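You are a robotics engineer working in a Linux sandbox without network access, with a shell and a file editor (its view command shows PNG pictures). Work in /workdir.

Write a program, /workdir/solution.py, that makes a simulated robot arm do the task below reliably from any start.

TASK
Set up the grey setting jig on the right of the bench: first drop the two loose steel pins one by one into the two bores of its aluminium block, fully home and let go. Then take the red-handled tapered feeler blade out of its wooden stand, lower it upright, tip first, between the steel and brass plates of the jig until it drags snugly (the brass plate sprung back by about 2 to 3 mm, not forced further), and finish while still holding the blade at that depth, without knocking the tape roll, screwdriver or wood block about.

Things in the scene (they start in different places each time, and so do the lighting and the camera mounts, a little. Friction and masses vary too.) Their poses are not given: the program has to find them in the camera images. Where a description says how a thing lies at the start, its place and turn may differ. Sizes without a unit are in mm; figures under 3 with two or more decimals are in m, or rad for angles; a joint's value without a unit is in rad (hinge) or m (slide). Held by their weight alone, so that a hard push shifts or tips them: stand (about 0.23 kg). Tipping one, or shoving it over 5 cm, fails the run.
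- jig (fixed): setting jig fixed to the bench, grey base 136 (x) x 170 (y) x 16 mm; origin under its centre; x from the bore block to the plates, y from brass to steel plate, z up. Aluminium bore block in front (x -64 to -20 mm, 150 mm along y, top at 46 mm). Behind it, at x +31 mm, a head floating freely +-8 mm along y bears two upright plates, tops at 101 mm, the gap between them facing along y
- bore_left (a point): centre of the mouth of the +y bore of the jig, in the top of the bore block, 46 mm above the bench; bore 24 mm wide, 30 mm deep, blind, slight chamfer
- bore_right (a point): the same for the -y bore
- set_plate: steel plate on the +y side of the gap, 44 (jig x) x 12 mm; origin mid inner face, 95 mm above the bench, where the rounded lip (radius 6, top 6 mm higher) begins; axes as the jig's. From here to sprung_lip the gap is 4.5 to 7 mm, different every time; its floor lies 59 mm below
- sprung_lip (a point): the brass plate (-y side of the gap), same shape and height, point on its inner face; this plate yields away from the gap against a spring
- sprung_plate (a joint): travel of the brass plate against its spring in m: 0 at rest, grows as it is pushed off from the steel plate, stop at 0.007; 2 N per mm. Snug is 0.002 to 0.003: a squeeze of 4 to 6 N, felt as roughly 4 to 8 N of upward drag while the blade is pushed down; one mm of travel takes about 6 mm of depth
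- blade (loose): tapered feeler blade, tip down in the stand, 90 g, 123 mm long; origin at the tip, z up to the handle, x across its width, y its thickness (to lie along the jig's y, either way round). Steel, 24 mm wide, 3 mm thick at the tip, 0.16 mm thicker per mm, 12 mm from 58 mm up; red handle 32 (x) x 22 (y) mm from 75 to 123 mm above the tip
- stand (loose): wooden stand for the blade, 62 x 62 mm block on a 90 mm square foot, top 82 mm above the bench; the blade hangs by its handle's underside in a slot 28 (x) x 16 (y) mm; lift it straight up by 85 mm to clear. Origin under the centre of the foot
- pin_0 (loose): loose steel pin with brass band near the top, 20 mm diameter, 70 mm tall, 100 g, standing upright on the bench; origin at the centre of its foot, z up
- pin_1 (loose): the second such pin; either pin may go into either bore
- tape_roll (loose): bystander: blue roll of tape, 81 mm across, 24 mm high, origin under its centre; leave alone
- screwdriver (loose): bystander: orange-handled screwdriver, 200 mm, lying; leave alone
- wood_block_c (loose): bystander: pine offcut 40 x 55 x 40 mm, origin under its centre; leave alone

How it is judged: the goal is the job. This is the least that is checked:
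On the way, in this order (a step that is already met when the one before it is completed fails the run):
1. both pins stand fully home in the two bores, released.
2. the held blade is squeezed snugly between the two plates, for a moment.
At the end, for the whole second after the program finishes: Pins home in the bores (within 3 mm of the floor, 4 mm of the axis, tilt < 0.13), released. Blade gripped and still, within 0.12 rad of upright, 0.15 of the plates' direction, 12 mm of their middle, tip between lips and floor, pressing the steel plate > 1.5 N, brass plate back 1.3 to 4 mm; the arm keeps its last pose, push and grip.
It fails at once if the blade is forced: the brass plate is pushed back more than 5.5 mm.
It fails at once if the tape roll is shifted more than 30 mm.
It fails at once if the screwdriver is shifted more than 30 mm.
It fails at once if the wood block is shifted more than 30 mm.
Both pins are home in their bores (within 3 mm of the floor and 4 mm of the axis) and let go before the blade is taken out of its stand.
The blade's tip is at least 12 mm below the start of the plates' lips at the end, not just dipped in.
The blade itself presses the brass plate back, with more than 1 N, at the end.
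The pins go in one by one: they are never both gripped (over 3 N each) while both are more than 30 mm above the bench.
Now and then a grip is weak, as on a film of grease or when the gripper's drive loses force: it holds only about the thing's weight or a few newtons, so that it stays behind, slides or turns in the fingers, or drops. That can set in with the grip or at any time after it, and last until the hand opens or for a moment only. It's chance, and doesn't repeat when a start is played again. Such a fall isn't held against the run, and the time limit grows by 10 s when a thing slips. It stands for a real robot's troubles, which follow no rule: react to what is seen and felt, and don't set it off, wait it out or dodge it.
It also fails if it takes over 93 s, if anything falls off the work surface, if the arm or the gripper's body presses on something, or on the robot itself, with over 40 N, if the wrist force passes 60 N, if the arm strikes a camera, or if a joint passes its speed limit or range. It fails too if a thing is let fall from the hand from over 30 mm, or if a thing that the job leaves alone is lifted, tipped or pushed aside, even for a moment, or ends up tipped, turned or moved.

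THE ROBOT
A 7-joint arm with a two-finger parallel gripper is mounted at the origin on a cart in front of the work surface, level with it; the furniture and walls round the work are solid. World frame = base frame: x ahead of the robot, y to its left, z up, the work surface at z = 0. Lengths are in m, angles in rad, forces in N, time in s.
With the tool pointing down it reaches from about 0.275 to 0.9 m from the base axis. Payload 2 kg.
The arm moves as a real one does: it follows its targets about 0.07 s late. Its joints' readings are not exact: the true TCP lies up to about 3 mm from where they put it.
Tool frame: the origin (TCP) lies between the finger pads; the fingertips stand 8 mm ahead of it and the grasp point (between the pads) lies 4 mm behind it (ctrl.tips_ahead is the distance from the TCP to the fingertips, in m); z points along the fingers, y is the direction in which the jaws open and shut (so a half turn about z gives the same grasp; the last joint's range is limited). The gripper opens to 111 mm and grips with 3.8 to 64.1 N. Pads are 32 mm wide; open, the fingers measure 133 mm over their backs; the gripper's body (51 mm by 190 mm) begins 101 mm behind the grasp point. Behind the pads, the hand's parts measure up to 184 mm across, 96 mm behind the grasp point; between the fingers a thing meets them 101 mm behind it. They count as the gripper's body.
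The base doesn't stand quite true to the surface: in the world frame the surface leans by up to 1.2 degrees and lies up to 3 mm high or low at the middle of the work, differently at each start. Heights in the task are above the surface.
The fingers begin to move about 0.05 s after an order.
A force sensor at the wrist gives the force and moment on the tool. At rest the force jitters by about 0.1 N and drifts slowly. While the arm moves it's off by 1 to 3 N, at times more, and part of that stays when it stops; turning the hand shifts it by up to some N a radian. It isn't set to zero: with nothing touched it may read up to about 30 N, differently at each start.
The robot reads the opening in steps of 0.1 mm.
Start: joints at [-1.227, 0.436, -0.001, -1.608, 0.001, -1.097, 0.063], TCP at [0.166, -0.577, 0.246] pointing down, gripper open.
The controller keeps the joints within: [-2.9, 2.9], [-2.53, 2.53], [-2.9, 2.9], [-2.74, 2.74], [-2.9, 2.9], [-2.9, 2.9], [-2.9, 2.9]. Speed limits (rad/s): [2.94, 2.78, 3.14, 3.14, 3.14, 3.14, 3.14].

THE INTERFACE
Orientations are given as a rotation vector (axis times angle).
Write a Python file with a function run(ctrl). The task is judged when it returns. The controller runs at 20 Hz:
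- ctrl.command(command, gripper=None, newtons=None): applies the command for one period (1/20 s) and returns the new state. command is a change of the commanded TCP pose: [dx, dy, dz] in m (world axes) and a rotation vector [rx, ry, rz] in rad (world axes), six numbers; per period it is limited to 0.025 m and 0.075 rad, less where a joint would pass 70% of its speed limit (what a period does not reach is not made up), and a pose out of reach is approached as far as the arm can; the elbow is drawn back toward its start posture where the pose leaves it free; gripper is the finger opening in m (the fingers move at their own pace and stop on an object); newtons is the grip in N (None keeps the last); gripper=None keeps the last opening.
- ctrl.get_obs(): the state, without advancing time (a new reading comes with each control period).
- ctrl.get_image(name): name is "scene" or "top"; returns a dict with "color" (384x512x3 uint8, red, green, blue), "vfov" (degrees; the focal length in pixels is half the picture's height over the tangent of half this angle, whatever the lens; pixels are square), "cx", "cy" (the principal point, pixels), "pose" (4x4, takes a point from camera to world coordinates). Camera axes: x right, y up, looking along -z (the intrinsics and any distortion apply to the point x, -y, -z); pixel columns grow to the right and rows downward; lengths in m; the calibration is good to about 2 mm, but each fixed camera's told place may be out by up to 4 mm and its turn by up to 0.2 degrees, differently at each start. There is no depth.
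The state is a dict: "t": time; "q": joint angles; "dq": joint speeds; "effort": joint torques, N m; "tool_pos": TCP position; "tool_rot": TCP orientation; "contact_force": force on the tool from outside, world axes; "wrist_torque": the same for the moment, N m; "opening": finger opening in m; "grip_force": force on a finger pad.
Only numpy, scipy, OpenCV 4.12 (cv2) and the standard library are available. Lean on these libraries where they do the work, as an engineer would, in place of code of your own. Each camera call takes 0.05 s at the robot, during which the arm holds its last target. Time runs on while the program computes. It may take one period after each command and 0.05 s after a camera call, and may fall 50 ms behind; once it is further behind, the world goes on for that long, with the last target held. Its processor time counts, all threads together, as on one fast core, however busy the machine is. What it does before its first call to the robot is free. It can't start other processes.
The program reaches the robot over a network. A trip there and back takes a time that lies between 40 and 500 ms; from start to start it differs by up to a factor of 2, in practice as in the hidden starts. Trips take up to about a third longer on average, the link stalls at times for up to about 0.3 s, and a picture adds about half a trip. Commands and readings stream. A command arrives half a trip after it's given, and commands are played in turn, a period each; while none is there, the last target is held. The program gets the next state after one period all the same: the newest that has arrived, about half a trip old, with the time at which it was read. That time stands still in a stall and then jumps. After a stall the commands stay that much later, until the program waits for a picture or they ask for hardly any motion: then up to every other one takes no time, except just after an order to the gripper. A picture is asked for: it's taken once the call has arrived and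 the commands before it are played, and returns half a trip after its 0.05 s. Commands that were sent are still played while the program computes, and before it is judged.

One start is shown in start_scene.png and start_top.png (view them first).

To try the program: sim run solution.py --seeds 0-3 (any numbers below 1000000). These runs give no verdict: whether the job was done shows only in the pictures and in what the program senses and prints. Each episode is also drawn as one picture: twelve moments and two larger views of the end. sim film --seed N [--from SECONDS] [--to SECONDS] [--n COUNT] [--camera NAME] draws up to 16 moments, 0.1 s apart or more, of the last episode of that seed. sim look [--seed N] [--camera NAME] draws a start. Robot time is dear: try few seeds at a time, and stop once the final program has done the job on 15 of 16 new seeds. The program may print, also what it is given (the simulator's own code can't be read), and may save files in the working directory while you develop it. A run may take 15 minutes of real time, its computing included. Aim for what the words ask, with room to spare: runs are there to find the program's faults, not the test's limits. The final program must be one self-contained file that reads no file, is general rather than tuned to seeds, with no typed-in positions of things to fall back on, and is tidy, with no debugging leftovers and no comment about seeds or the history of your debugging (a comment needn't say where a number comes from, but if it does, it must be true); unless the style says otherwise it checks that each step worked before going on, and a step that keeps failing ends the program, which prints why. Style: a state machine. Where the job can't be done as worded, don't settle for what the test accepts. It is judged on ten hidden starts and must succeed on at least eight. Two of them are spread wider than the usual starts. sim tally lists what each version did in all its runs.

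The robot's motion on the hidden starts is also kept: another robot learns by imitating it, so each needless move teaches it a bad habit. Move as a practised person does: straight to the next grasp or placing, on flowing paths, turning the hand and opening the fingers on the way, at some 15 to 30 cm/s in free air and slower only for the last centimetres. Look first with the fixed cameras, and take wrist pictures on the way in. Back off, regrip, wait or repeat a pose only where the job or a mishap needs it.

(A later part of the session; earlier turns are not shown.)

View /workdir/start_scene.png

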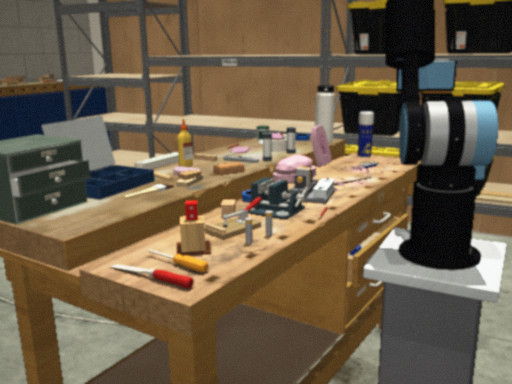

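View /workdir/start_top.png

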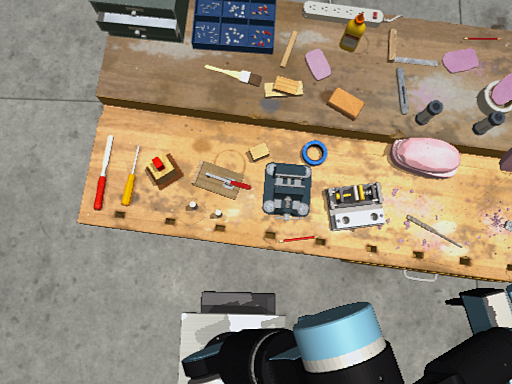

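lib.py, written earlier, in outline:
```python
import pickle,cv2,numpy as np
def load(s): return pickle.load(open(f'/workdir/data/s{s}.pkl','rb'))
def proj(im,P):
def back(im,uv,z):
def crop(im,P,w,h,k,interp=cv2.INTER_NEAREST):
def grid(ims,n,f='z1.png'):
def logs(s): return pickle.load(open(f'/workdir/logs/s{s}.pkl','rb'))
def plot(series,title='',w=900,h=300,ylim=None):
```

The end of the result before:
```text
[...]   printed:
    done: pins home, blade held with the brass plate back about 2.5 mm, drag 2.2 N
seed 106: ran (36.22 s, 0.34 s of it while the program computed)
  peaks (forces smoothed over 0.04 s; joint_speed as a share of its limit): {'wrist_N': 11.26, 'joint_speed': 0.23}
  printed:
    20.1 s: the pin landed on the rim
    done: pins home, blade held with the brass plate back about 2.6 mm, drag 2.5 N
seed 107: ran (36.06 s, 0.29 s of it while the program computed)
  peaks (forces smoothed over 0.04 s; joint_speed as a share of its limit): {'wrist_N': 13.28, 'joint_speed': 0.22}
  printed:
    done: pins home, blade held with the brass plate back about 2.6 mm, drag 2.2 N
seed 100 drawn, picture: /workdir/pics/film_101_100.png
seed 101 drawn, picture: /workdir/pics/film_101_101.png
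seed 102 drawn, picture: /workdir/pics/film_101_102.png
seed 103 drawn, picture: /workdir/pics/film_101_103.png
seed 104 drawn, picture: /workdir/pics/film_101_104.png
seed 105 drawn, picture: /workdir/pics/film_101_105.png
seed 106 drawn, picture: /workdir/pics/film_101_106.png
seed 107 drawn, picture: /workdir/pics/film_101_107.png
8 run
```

```bash
cd /workdir; sim run solution.py --seeds 108-115 | grep -v drawn; cat > ends.py <<'E'
from lib import *
import glob,sys
o=[]
for s in range(int(sys.argv[1]),int(sys.argv[2])):
    a=cv2.imread(sorted(glob.glob(f'pics/film_*_{s}.png'))[-1])
    r=lambda c,h=240:cv2.resize(c,None,fx=h/c.shape[0],fy=h/c.shape[0],interpolation=cv2.INTER_CUBIC)
    b=np.hstack([r(a[90:180,45:225]),r(a[855:1035,690:1050]),r(a[800:970,90:500]),r(a[830:930,915:1015])])
    b=cv2.convertScaleAbs(b,alpha=1.5);cv2.putText(b,str(s),(5,25),0,.9,(0,255,0),2);o.append(b)
grid(o,1,sys.argv[3])
E
python3 ends.py 100 108 z1.png; python3 ends.py 108 116 z2.png
```

View /workdir/z1.png

View /workdir/z2.png

```text
seed 108: ran (33.51 s, 0.28 s of it while the program computed)
  peaks (forces smoothed over 0.04 s; joint_speed as a share of its limit): {'wrist_N': 16.39, 'joint_speed': 0.24}
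  printed:
    done: pins home, blade held with the brass plate back about 2.4 mm, drag 2.3 N
seed 109: ran (33.12 s, 0.3 s of it while the program computed)
  peaks (forces smoothed over 0.04 s; joint_speed as a share of its limit): {'wrist_N': 15.82, 'joint_speed': 0.23}
  printed:
    done: pins home, blade held with the brass plate back about 2.6 mm, drag 2.1 N
seed 110: ran (35.06 s, 0.29 s of it while the program computed)
  peaks (forces smoothed over 0.04 s; joint_speed as a share of its limit): {'wrist_N': 13.93, 'joint_speed': 0.23}
  printed:
    done: pins home, blade held with the brass plate back about 2.5 mm, drag 2.6 N
seed 111: ran (33.42 s, 0.3 s of it while the program computed)
  peaks (forces smoothed over 0.04 s; joint_speed as a share of its limit): {'wrist_N': 13.17, 'joint_speed': 0.22}
  printed:
    done: pins home, blade held with the brass plate back about 2.5 mm, drag 2.0 N
seed 112: ran (33.32 s, 0.27 s of it while the program computed)
  peaks (forces smoothed over 0.04 s; joint_speed as a share of its limit): {'wrist_N': 10.81, 'joint_speed': 0.21}
  printed:
    done: pins home, blade held with the brass plate back about 2.5 mm, drag 2.3 N
seed 113: ran (33.79 s, 0.34 s of it while the program computed)
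  peaks (forces smoothed over 0.04 s; joint_speed as a share of its limit): {'wrist_N': 13.29, 'joint_speed': 0.23}
  printed:
    done: pins home, blade held with the brass plate back about 2.5 mm, drag 2.4 N
seed 114: ran (32.62 s, 0.28 s of it while the program computed)
  peaks (forces smoothed over 0.04 s; joint_speed as a share of its limit): {'wrist_N': 15.47, 'joint_speed': 0.24}
  printed:
    done: pins home, blade held with the brass plate back about 2.5 mm, drag 1.8 N
seed 115: ran (33.37 s, 0.28 s of it while the program computed)
  peaks (forces smoothed over 0.04 s; joint_speed as a share of its limit): {'wrist_N': 11.63, 'joint_speed': 0.2}
  printed:
    done: pins home, blade held with the brass plate back about 2.5 mm, drag 2.1 N
8 run
```

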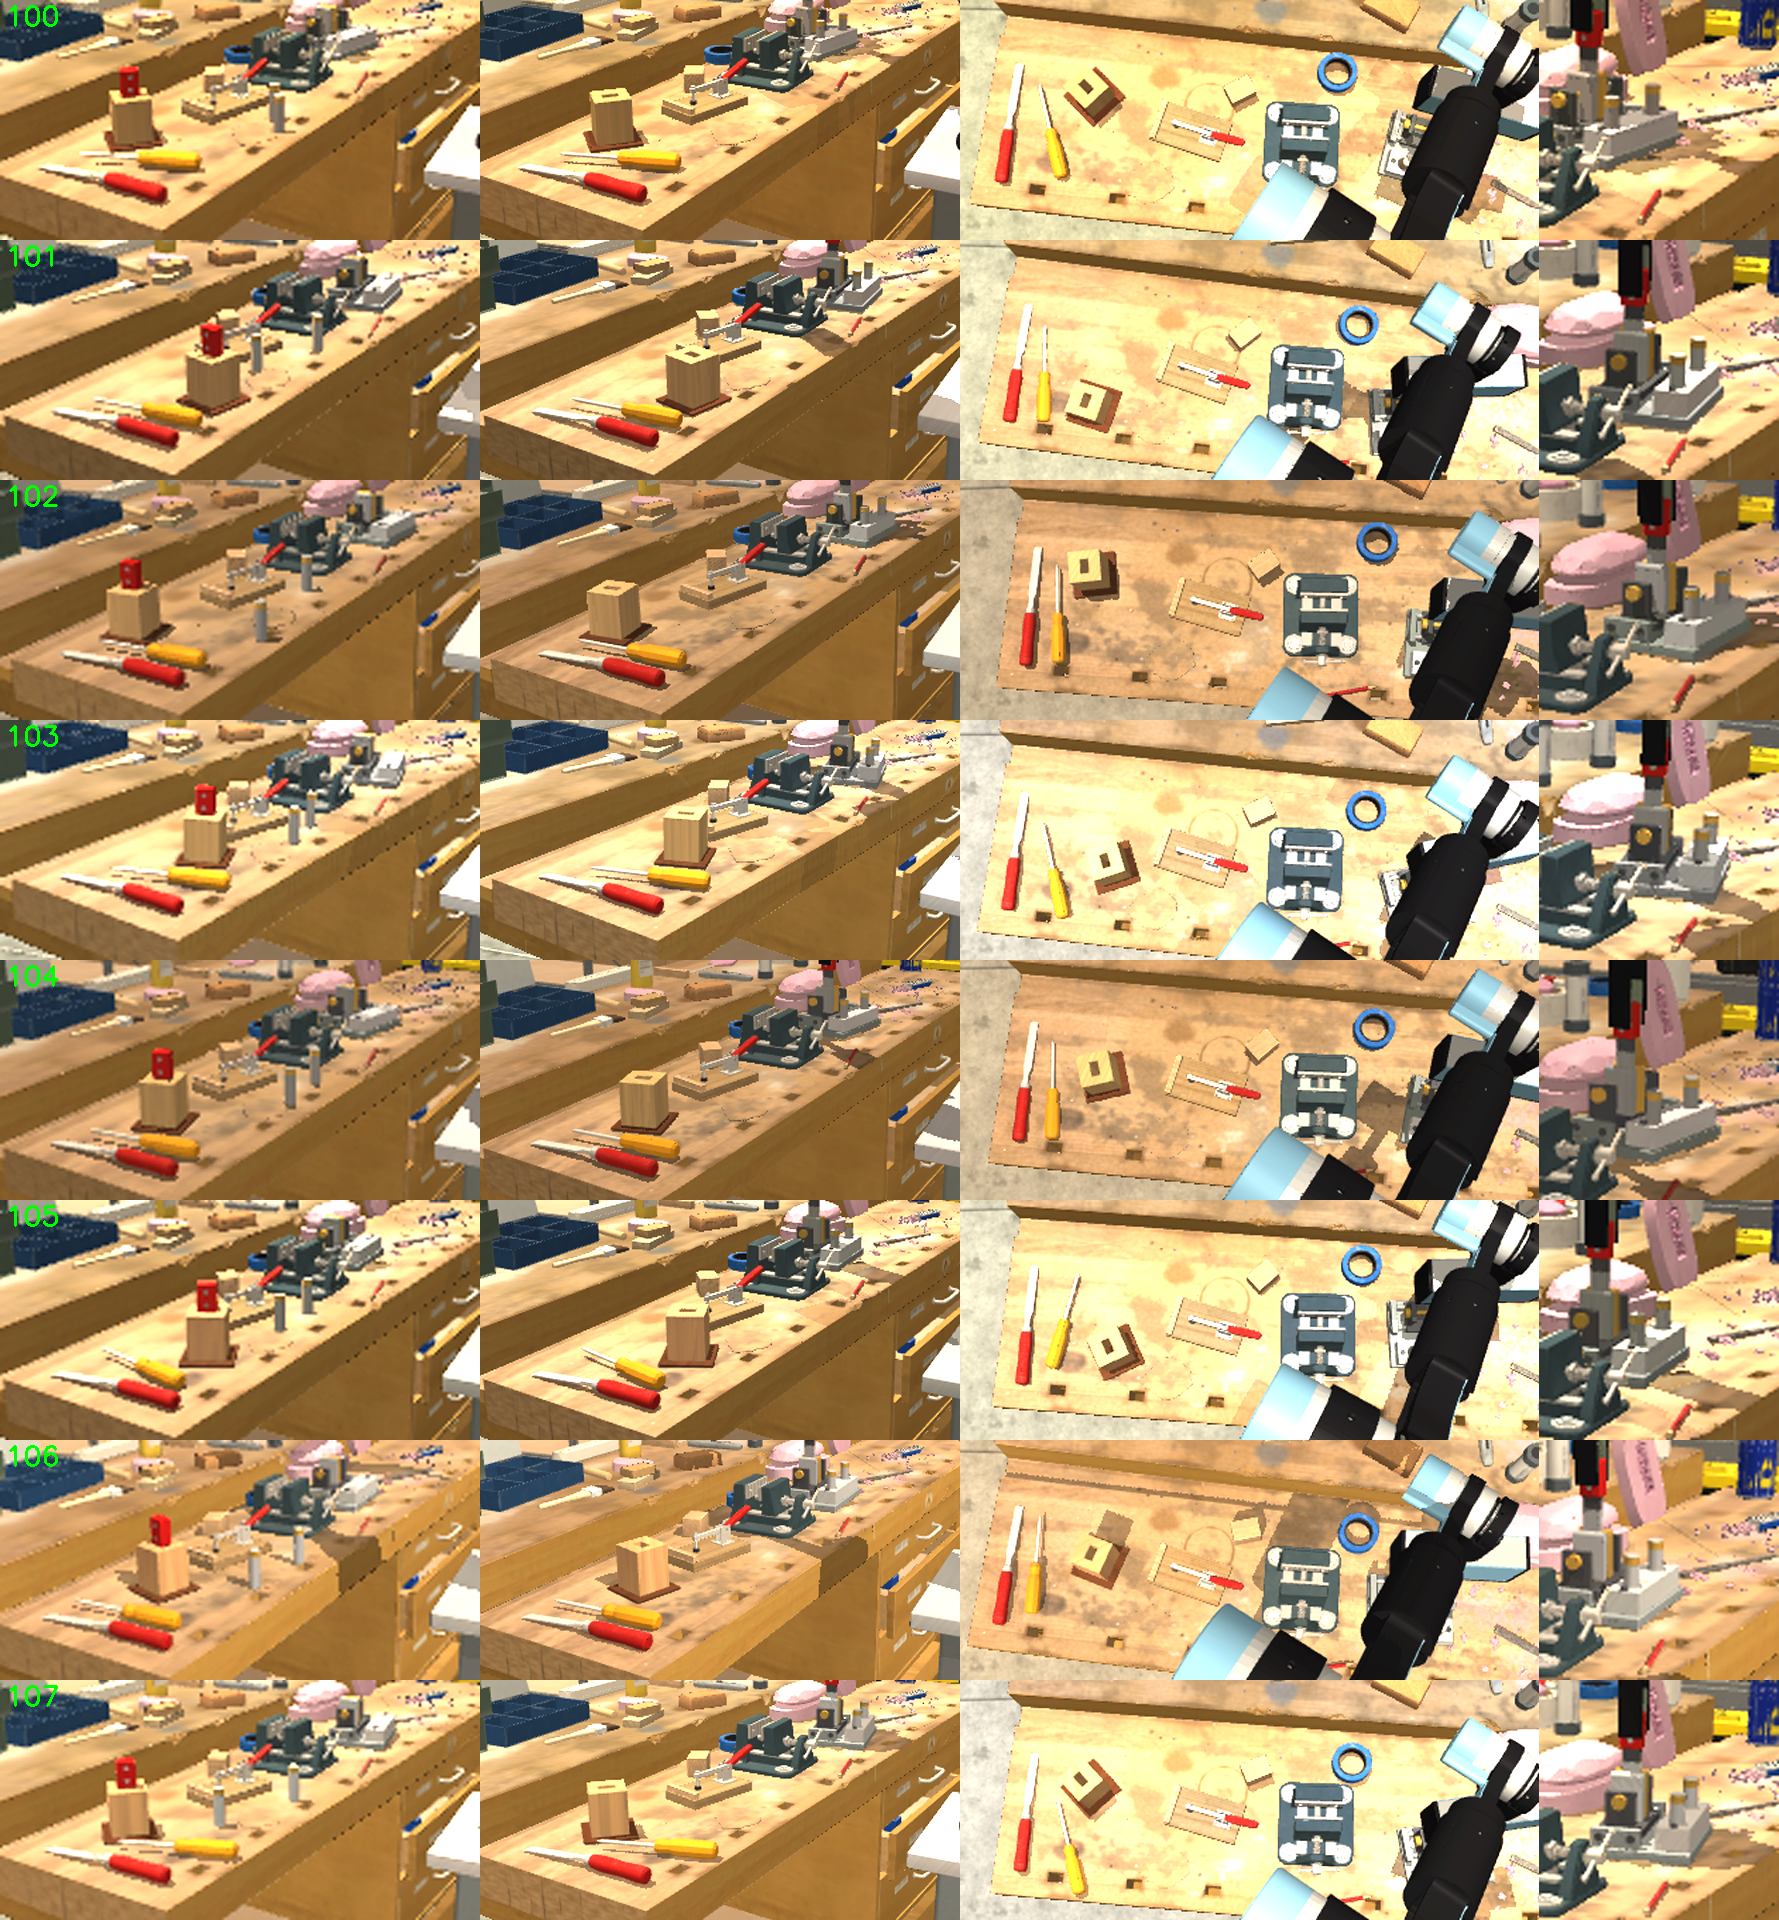

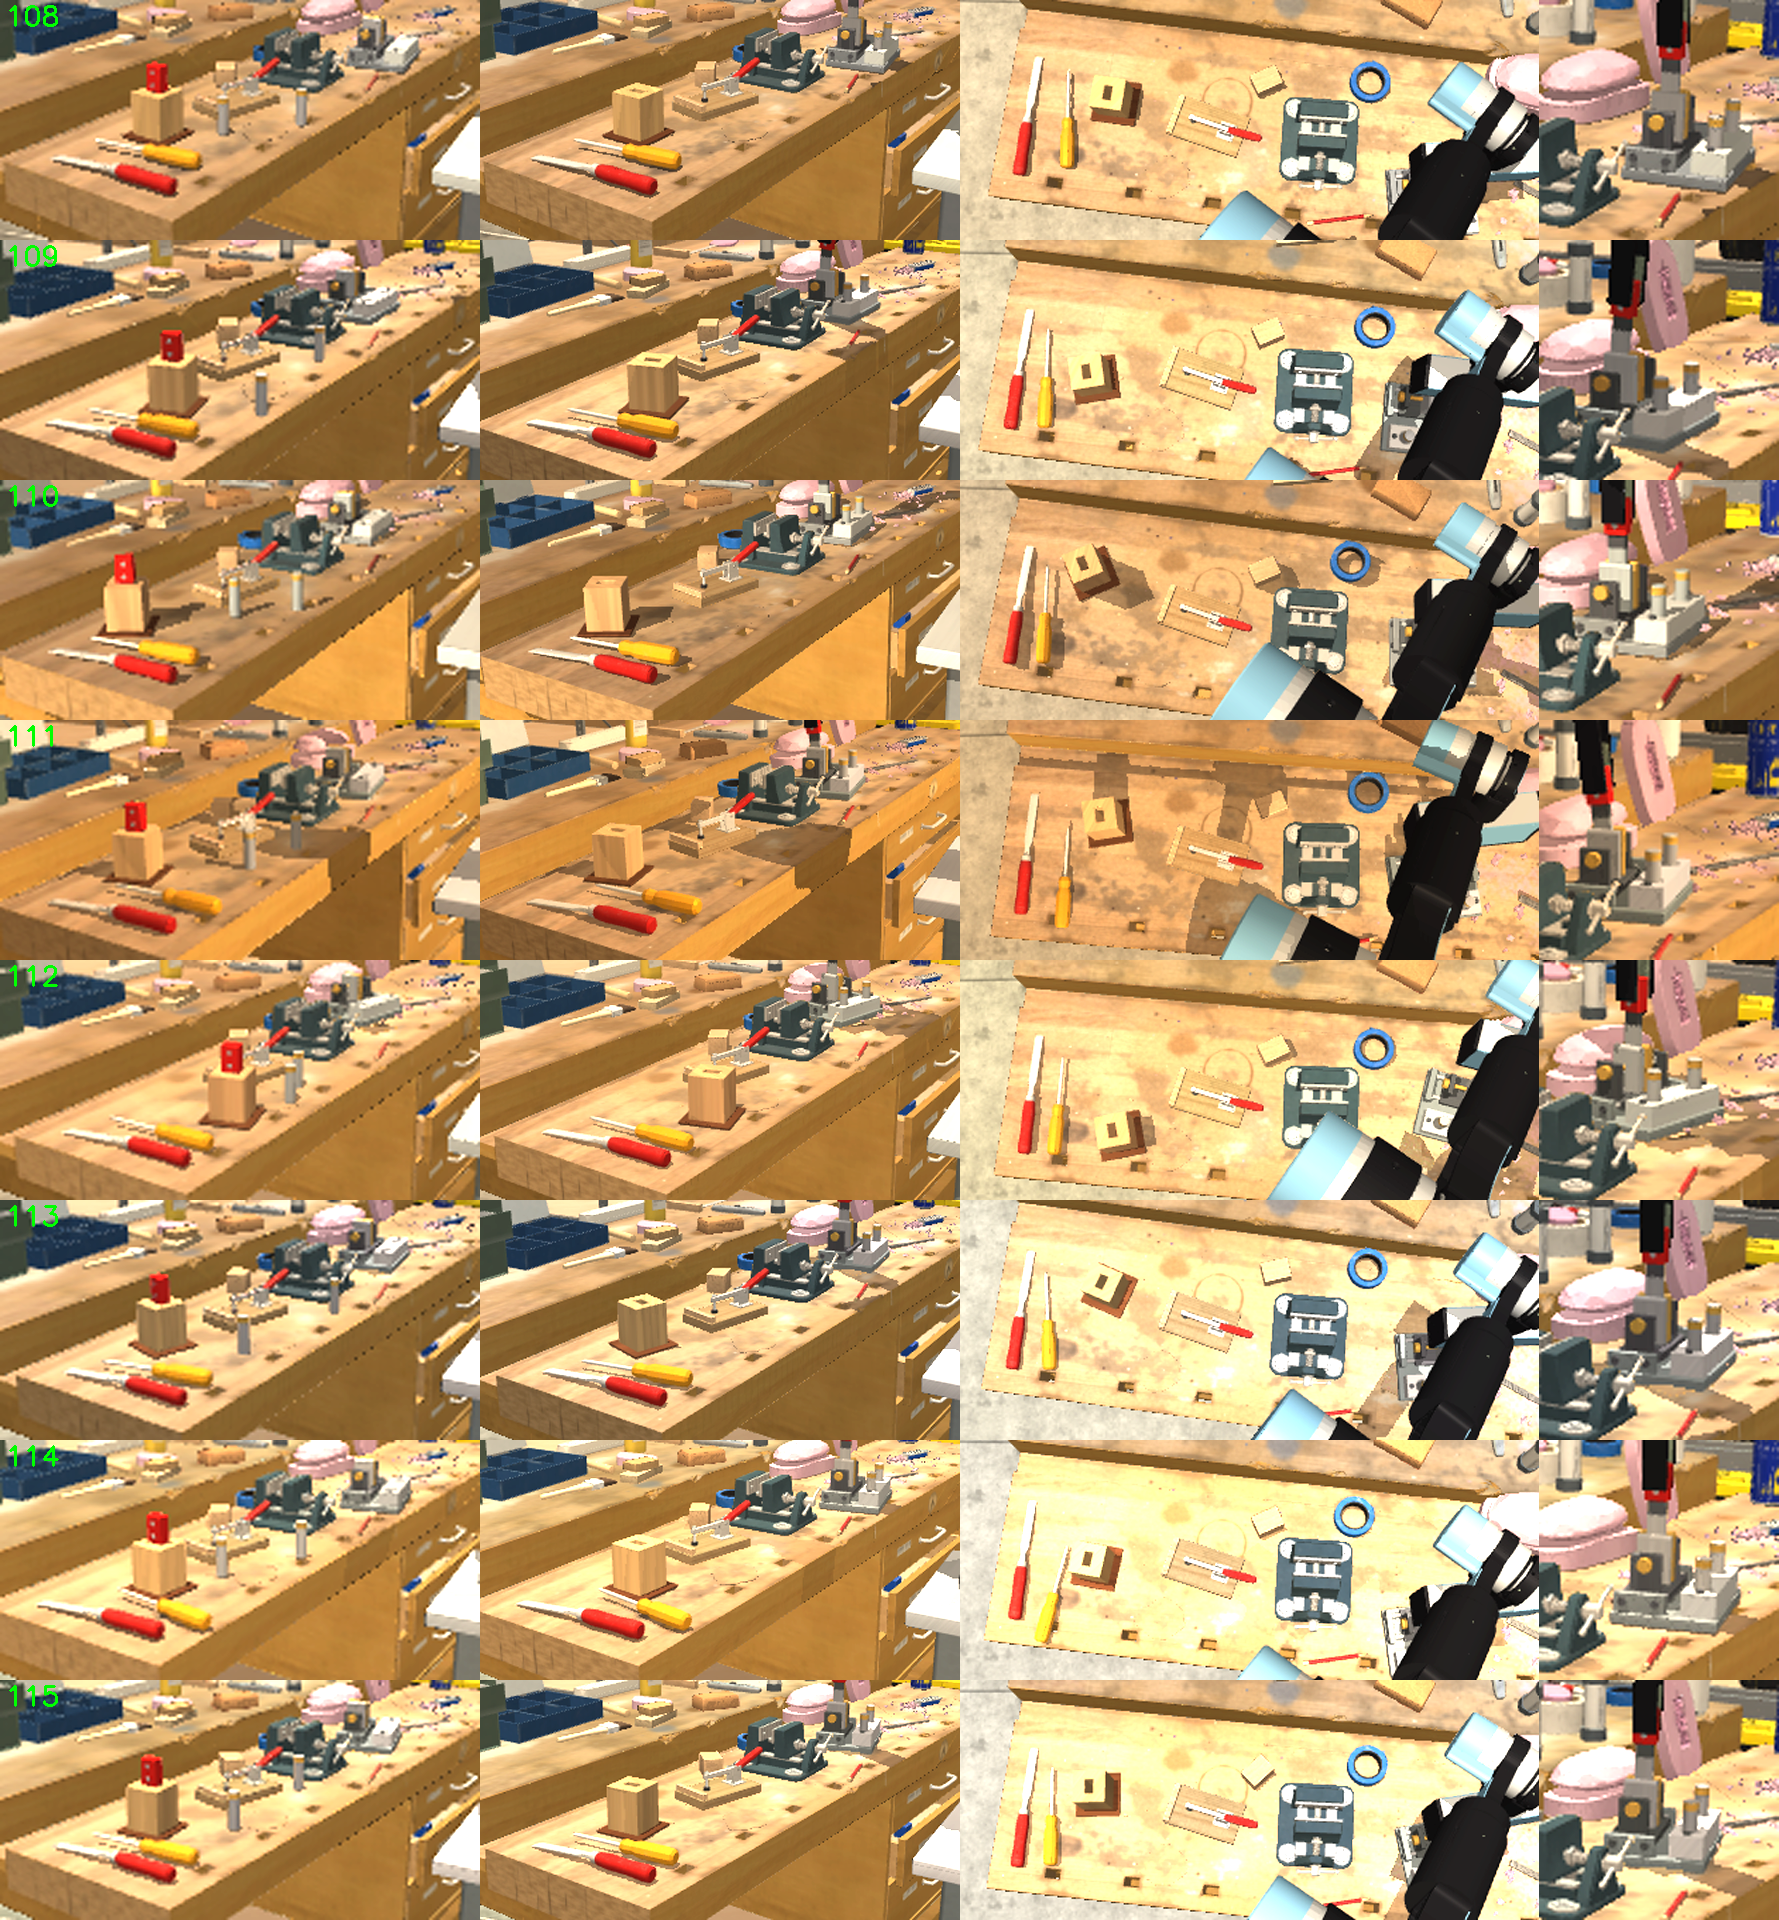

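```bash
cd /workdir; grep -n -i -E 'DBG|seed|pickle|open\(|debug' solution.py; grep -n -E '^(import|from)' solution.py; sim tally | tail -25
```

```text
8:from dataclasses import dataclass, replace
10:import cv2
11:import numpy as np
12:from scipy import ndimage
13:from scipy.spatial.transform import Rotation
versions 1-6: 73 runs
version 7, dev.py: 3 runs, on seeds 11-13; peak wrist force 6 N, highest fall 112 mm, largest shift of a thing to be left alone 1 mm
version 8, dev.py: 1 runs, on seeds 12; peak wrist force 39 N, highest fall 93 mm, largest shift of a thing to be left alone 0 mm
version 9, dev.py: 2 runs, on seeds 12-13; peak wrist force 1 N, highest fall 0 mm, largest shift of a thing to be left alone 0 mm
version 10, dev.py: 2 runs, on seeds 12-13; peak wrist force 27 N, highest fall 926 mm, largest shift of a thing to be left alone 0 mm
version 11, dev.py: 5 runs, on seeds 9,12-15; peak wrist force 17 N, highest fall 0 mm, largest shift of a thing to be left alone 0 mm
version 12, dev.py: 2 runs, on seeds 13,16; peak wrist force 37 N, highest fall 104 mm, largest shift of a thing to be left alone 0 mm
version 13, dev.py: 1 runs, on seeds 13; peak wrist force 47 N, highest fall 11 mm, largest shift of a thing to be left alone 0 mm
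version 14, dev.py: 1 runs, on seeds 17; peak wrist force 17 N, highest fall 31 mm, largest shift of a thing to be left alone 0 mm
version 15, dev.py: 1 runs, on seeds 13; peak wrist force 36 N, highest fall 89 mm, largest shift of a thing to be left alone 0 mm
version 16, dev.py: 1 runs, on seeds 17; peak wrist force 2 N, highest fall 30 mm, largest shift of a thing to be left alone 1 mm
version 17, dev.py: 1 runs, on seeds 18; peak wrist force 34 N, highest fall 3 mm, largest shift of a thing to be left alone 3 mm
version 18, solution.py as it stands: 16 runs, on seeds 100-115; peak wrist force 24 N, highest fall 0 mm, largest shift of a thing to be left alone 3 mm
```

```bash
cd /workdir; python3 - <<'E'
from lib import *
I=logs(18)[1];o=[]
for n in('top','scene'):
    l=[x[2]['color'] for x in I if x[1]==n];a,b=[cv2.GaussianBlur(x,(0,0),.7)[120:300,70:400,::-1] for x in (l[0],l[-1])]
    o+=[cv2.resize(x,None,fx=2.7,fy=2.7) for x in (b,cv2.convertScaleAbs(cv2.absdiff(a,b),alpha=5))]
grid(o,2)
E
```

View /workdir/z1.png

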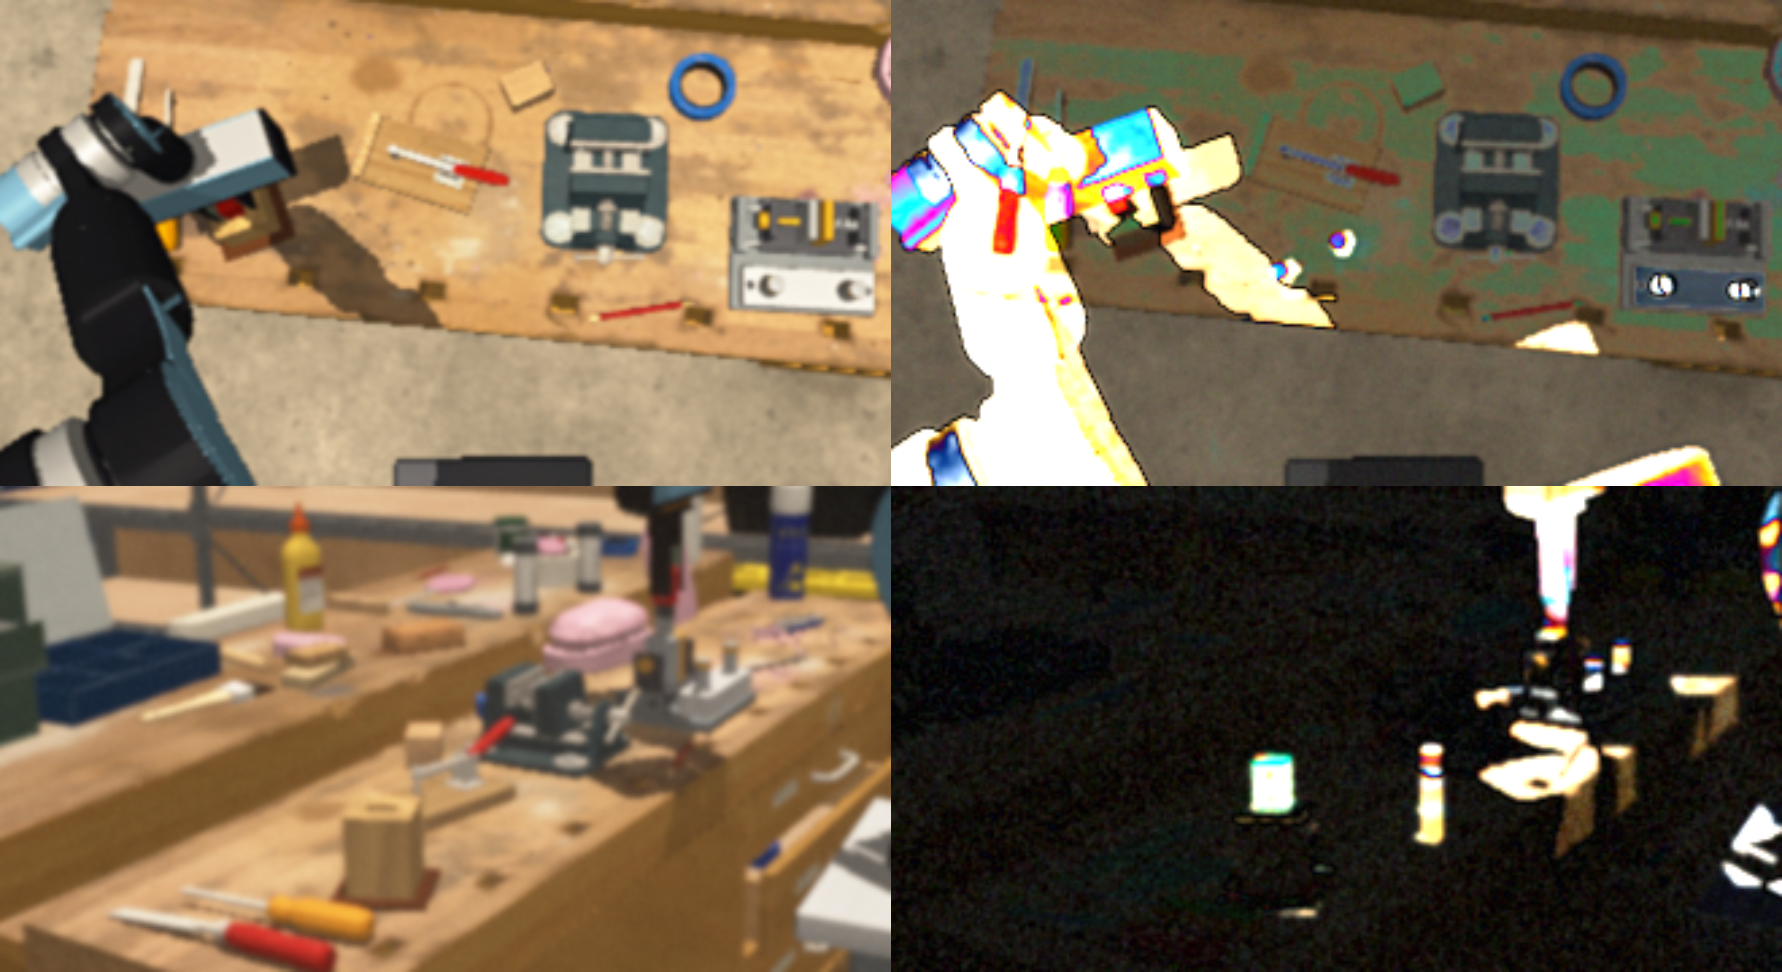

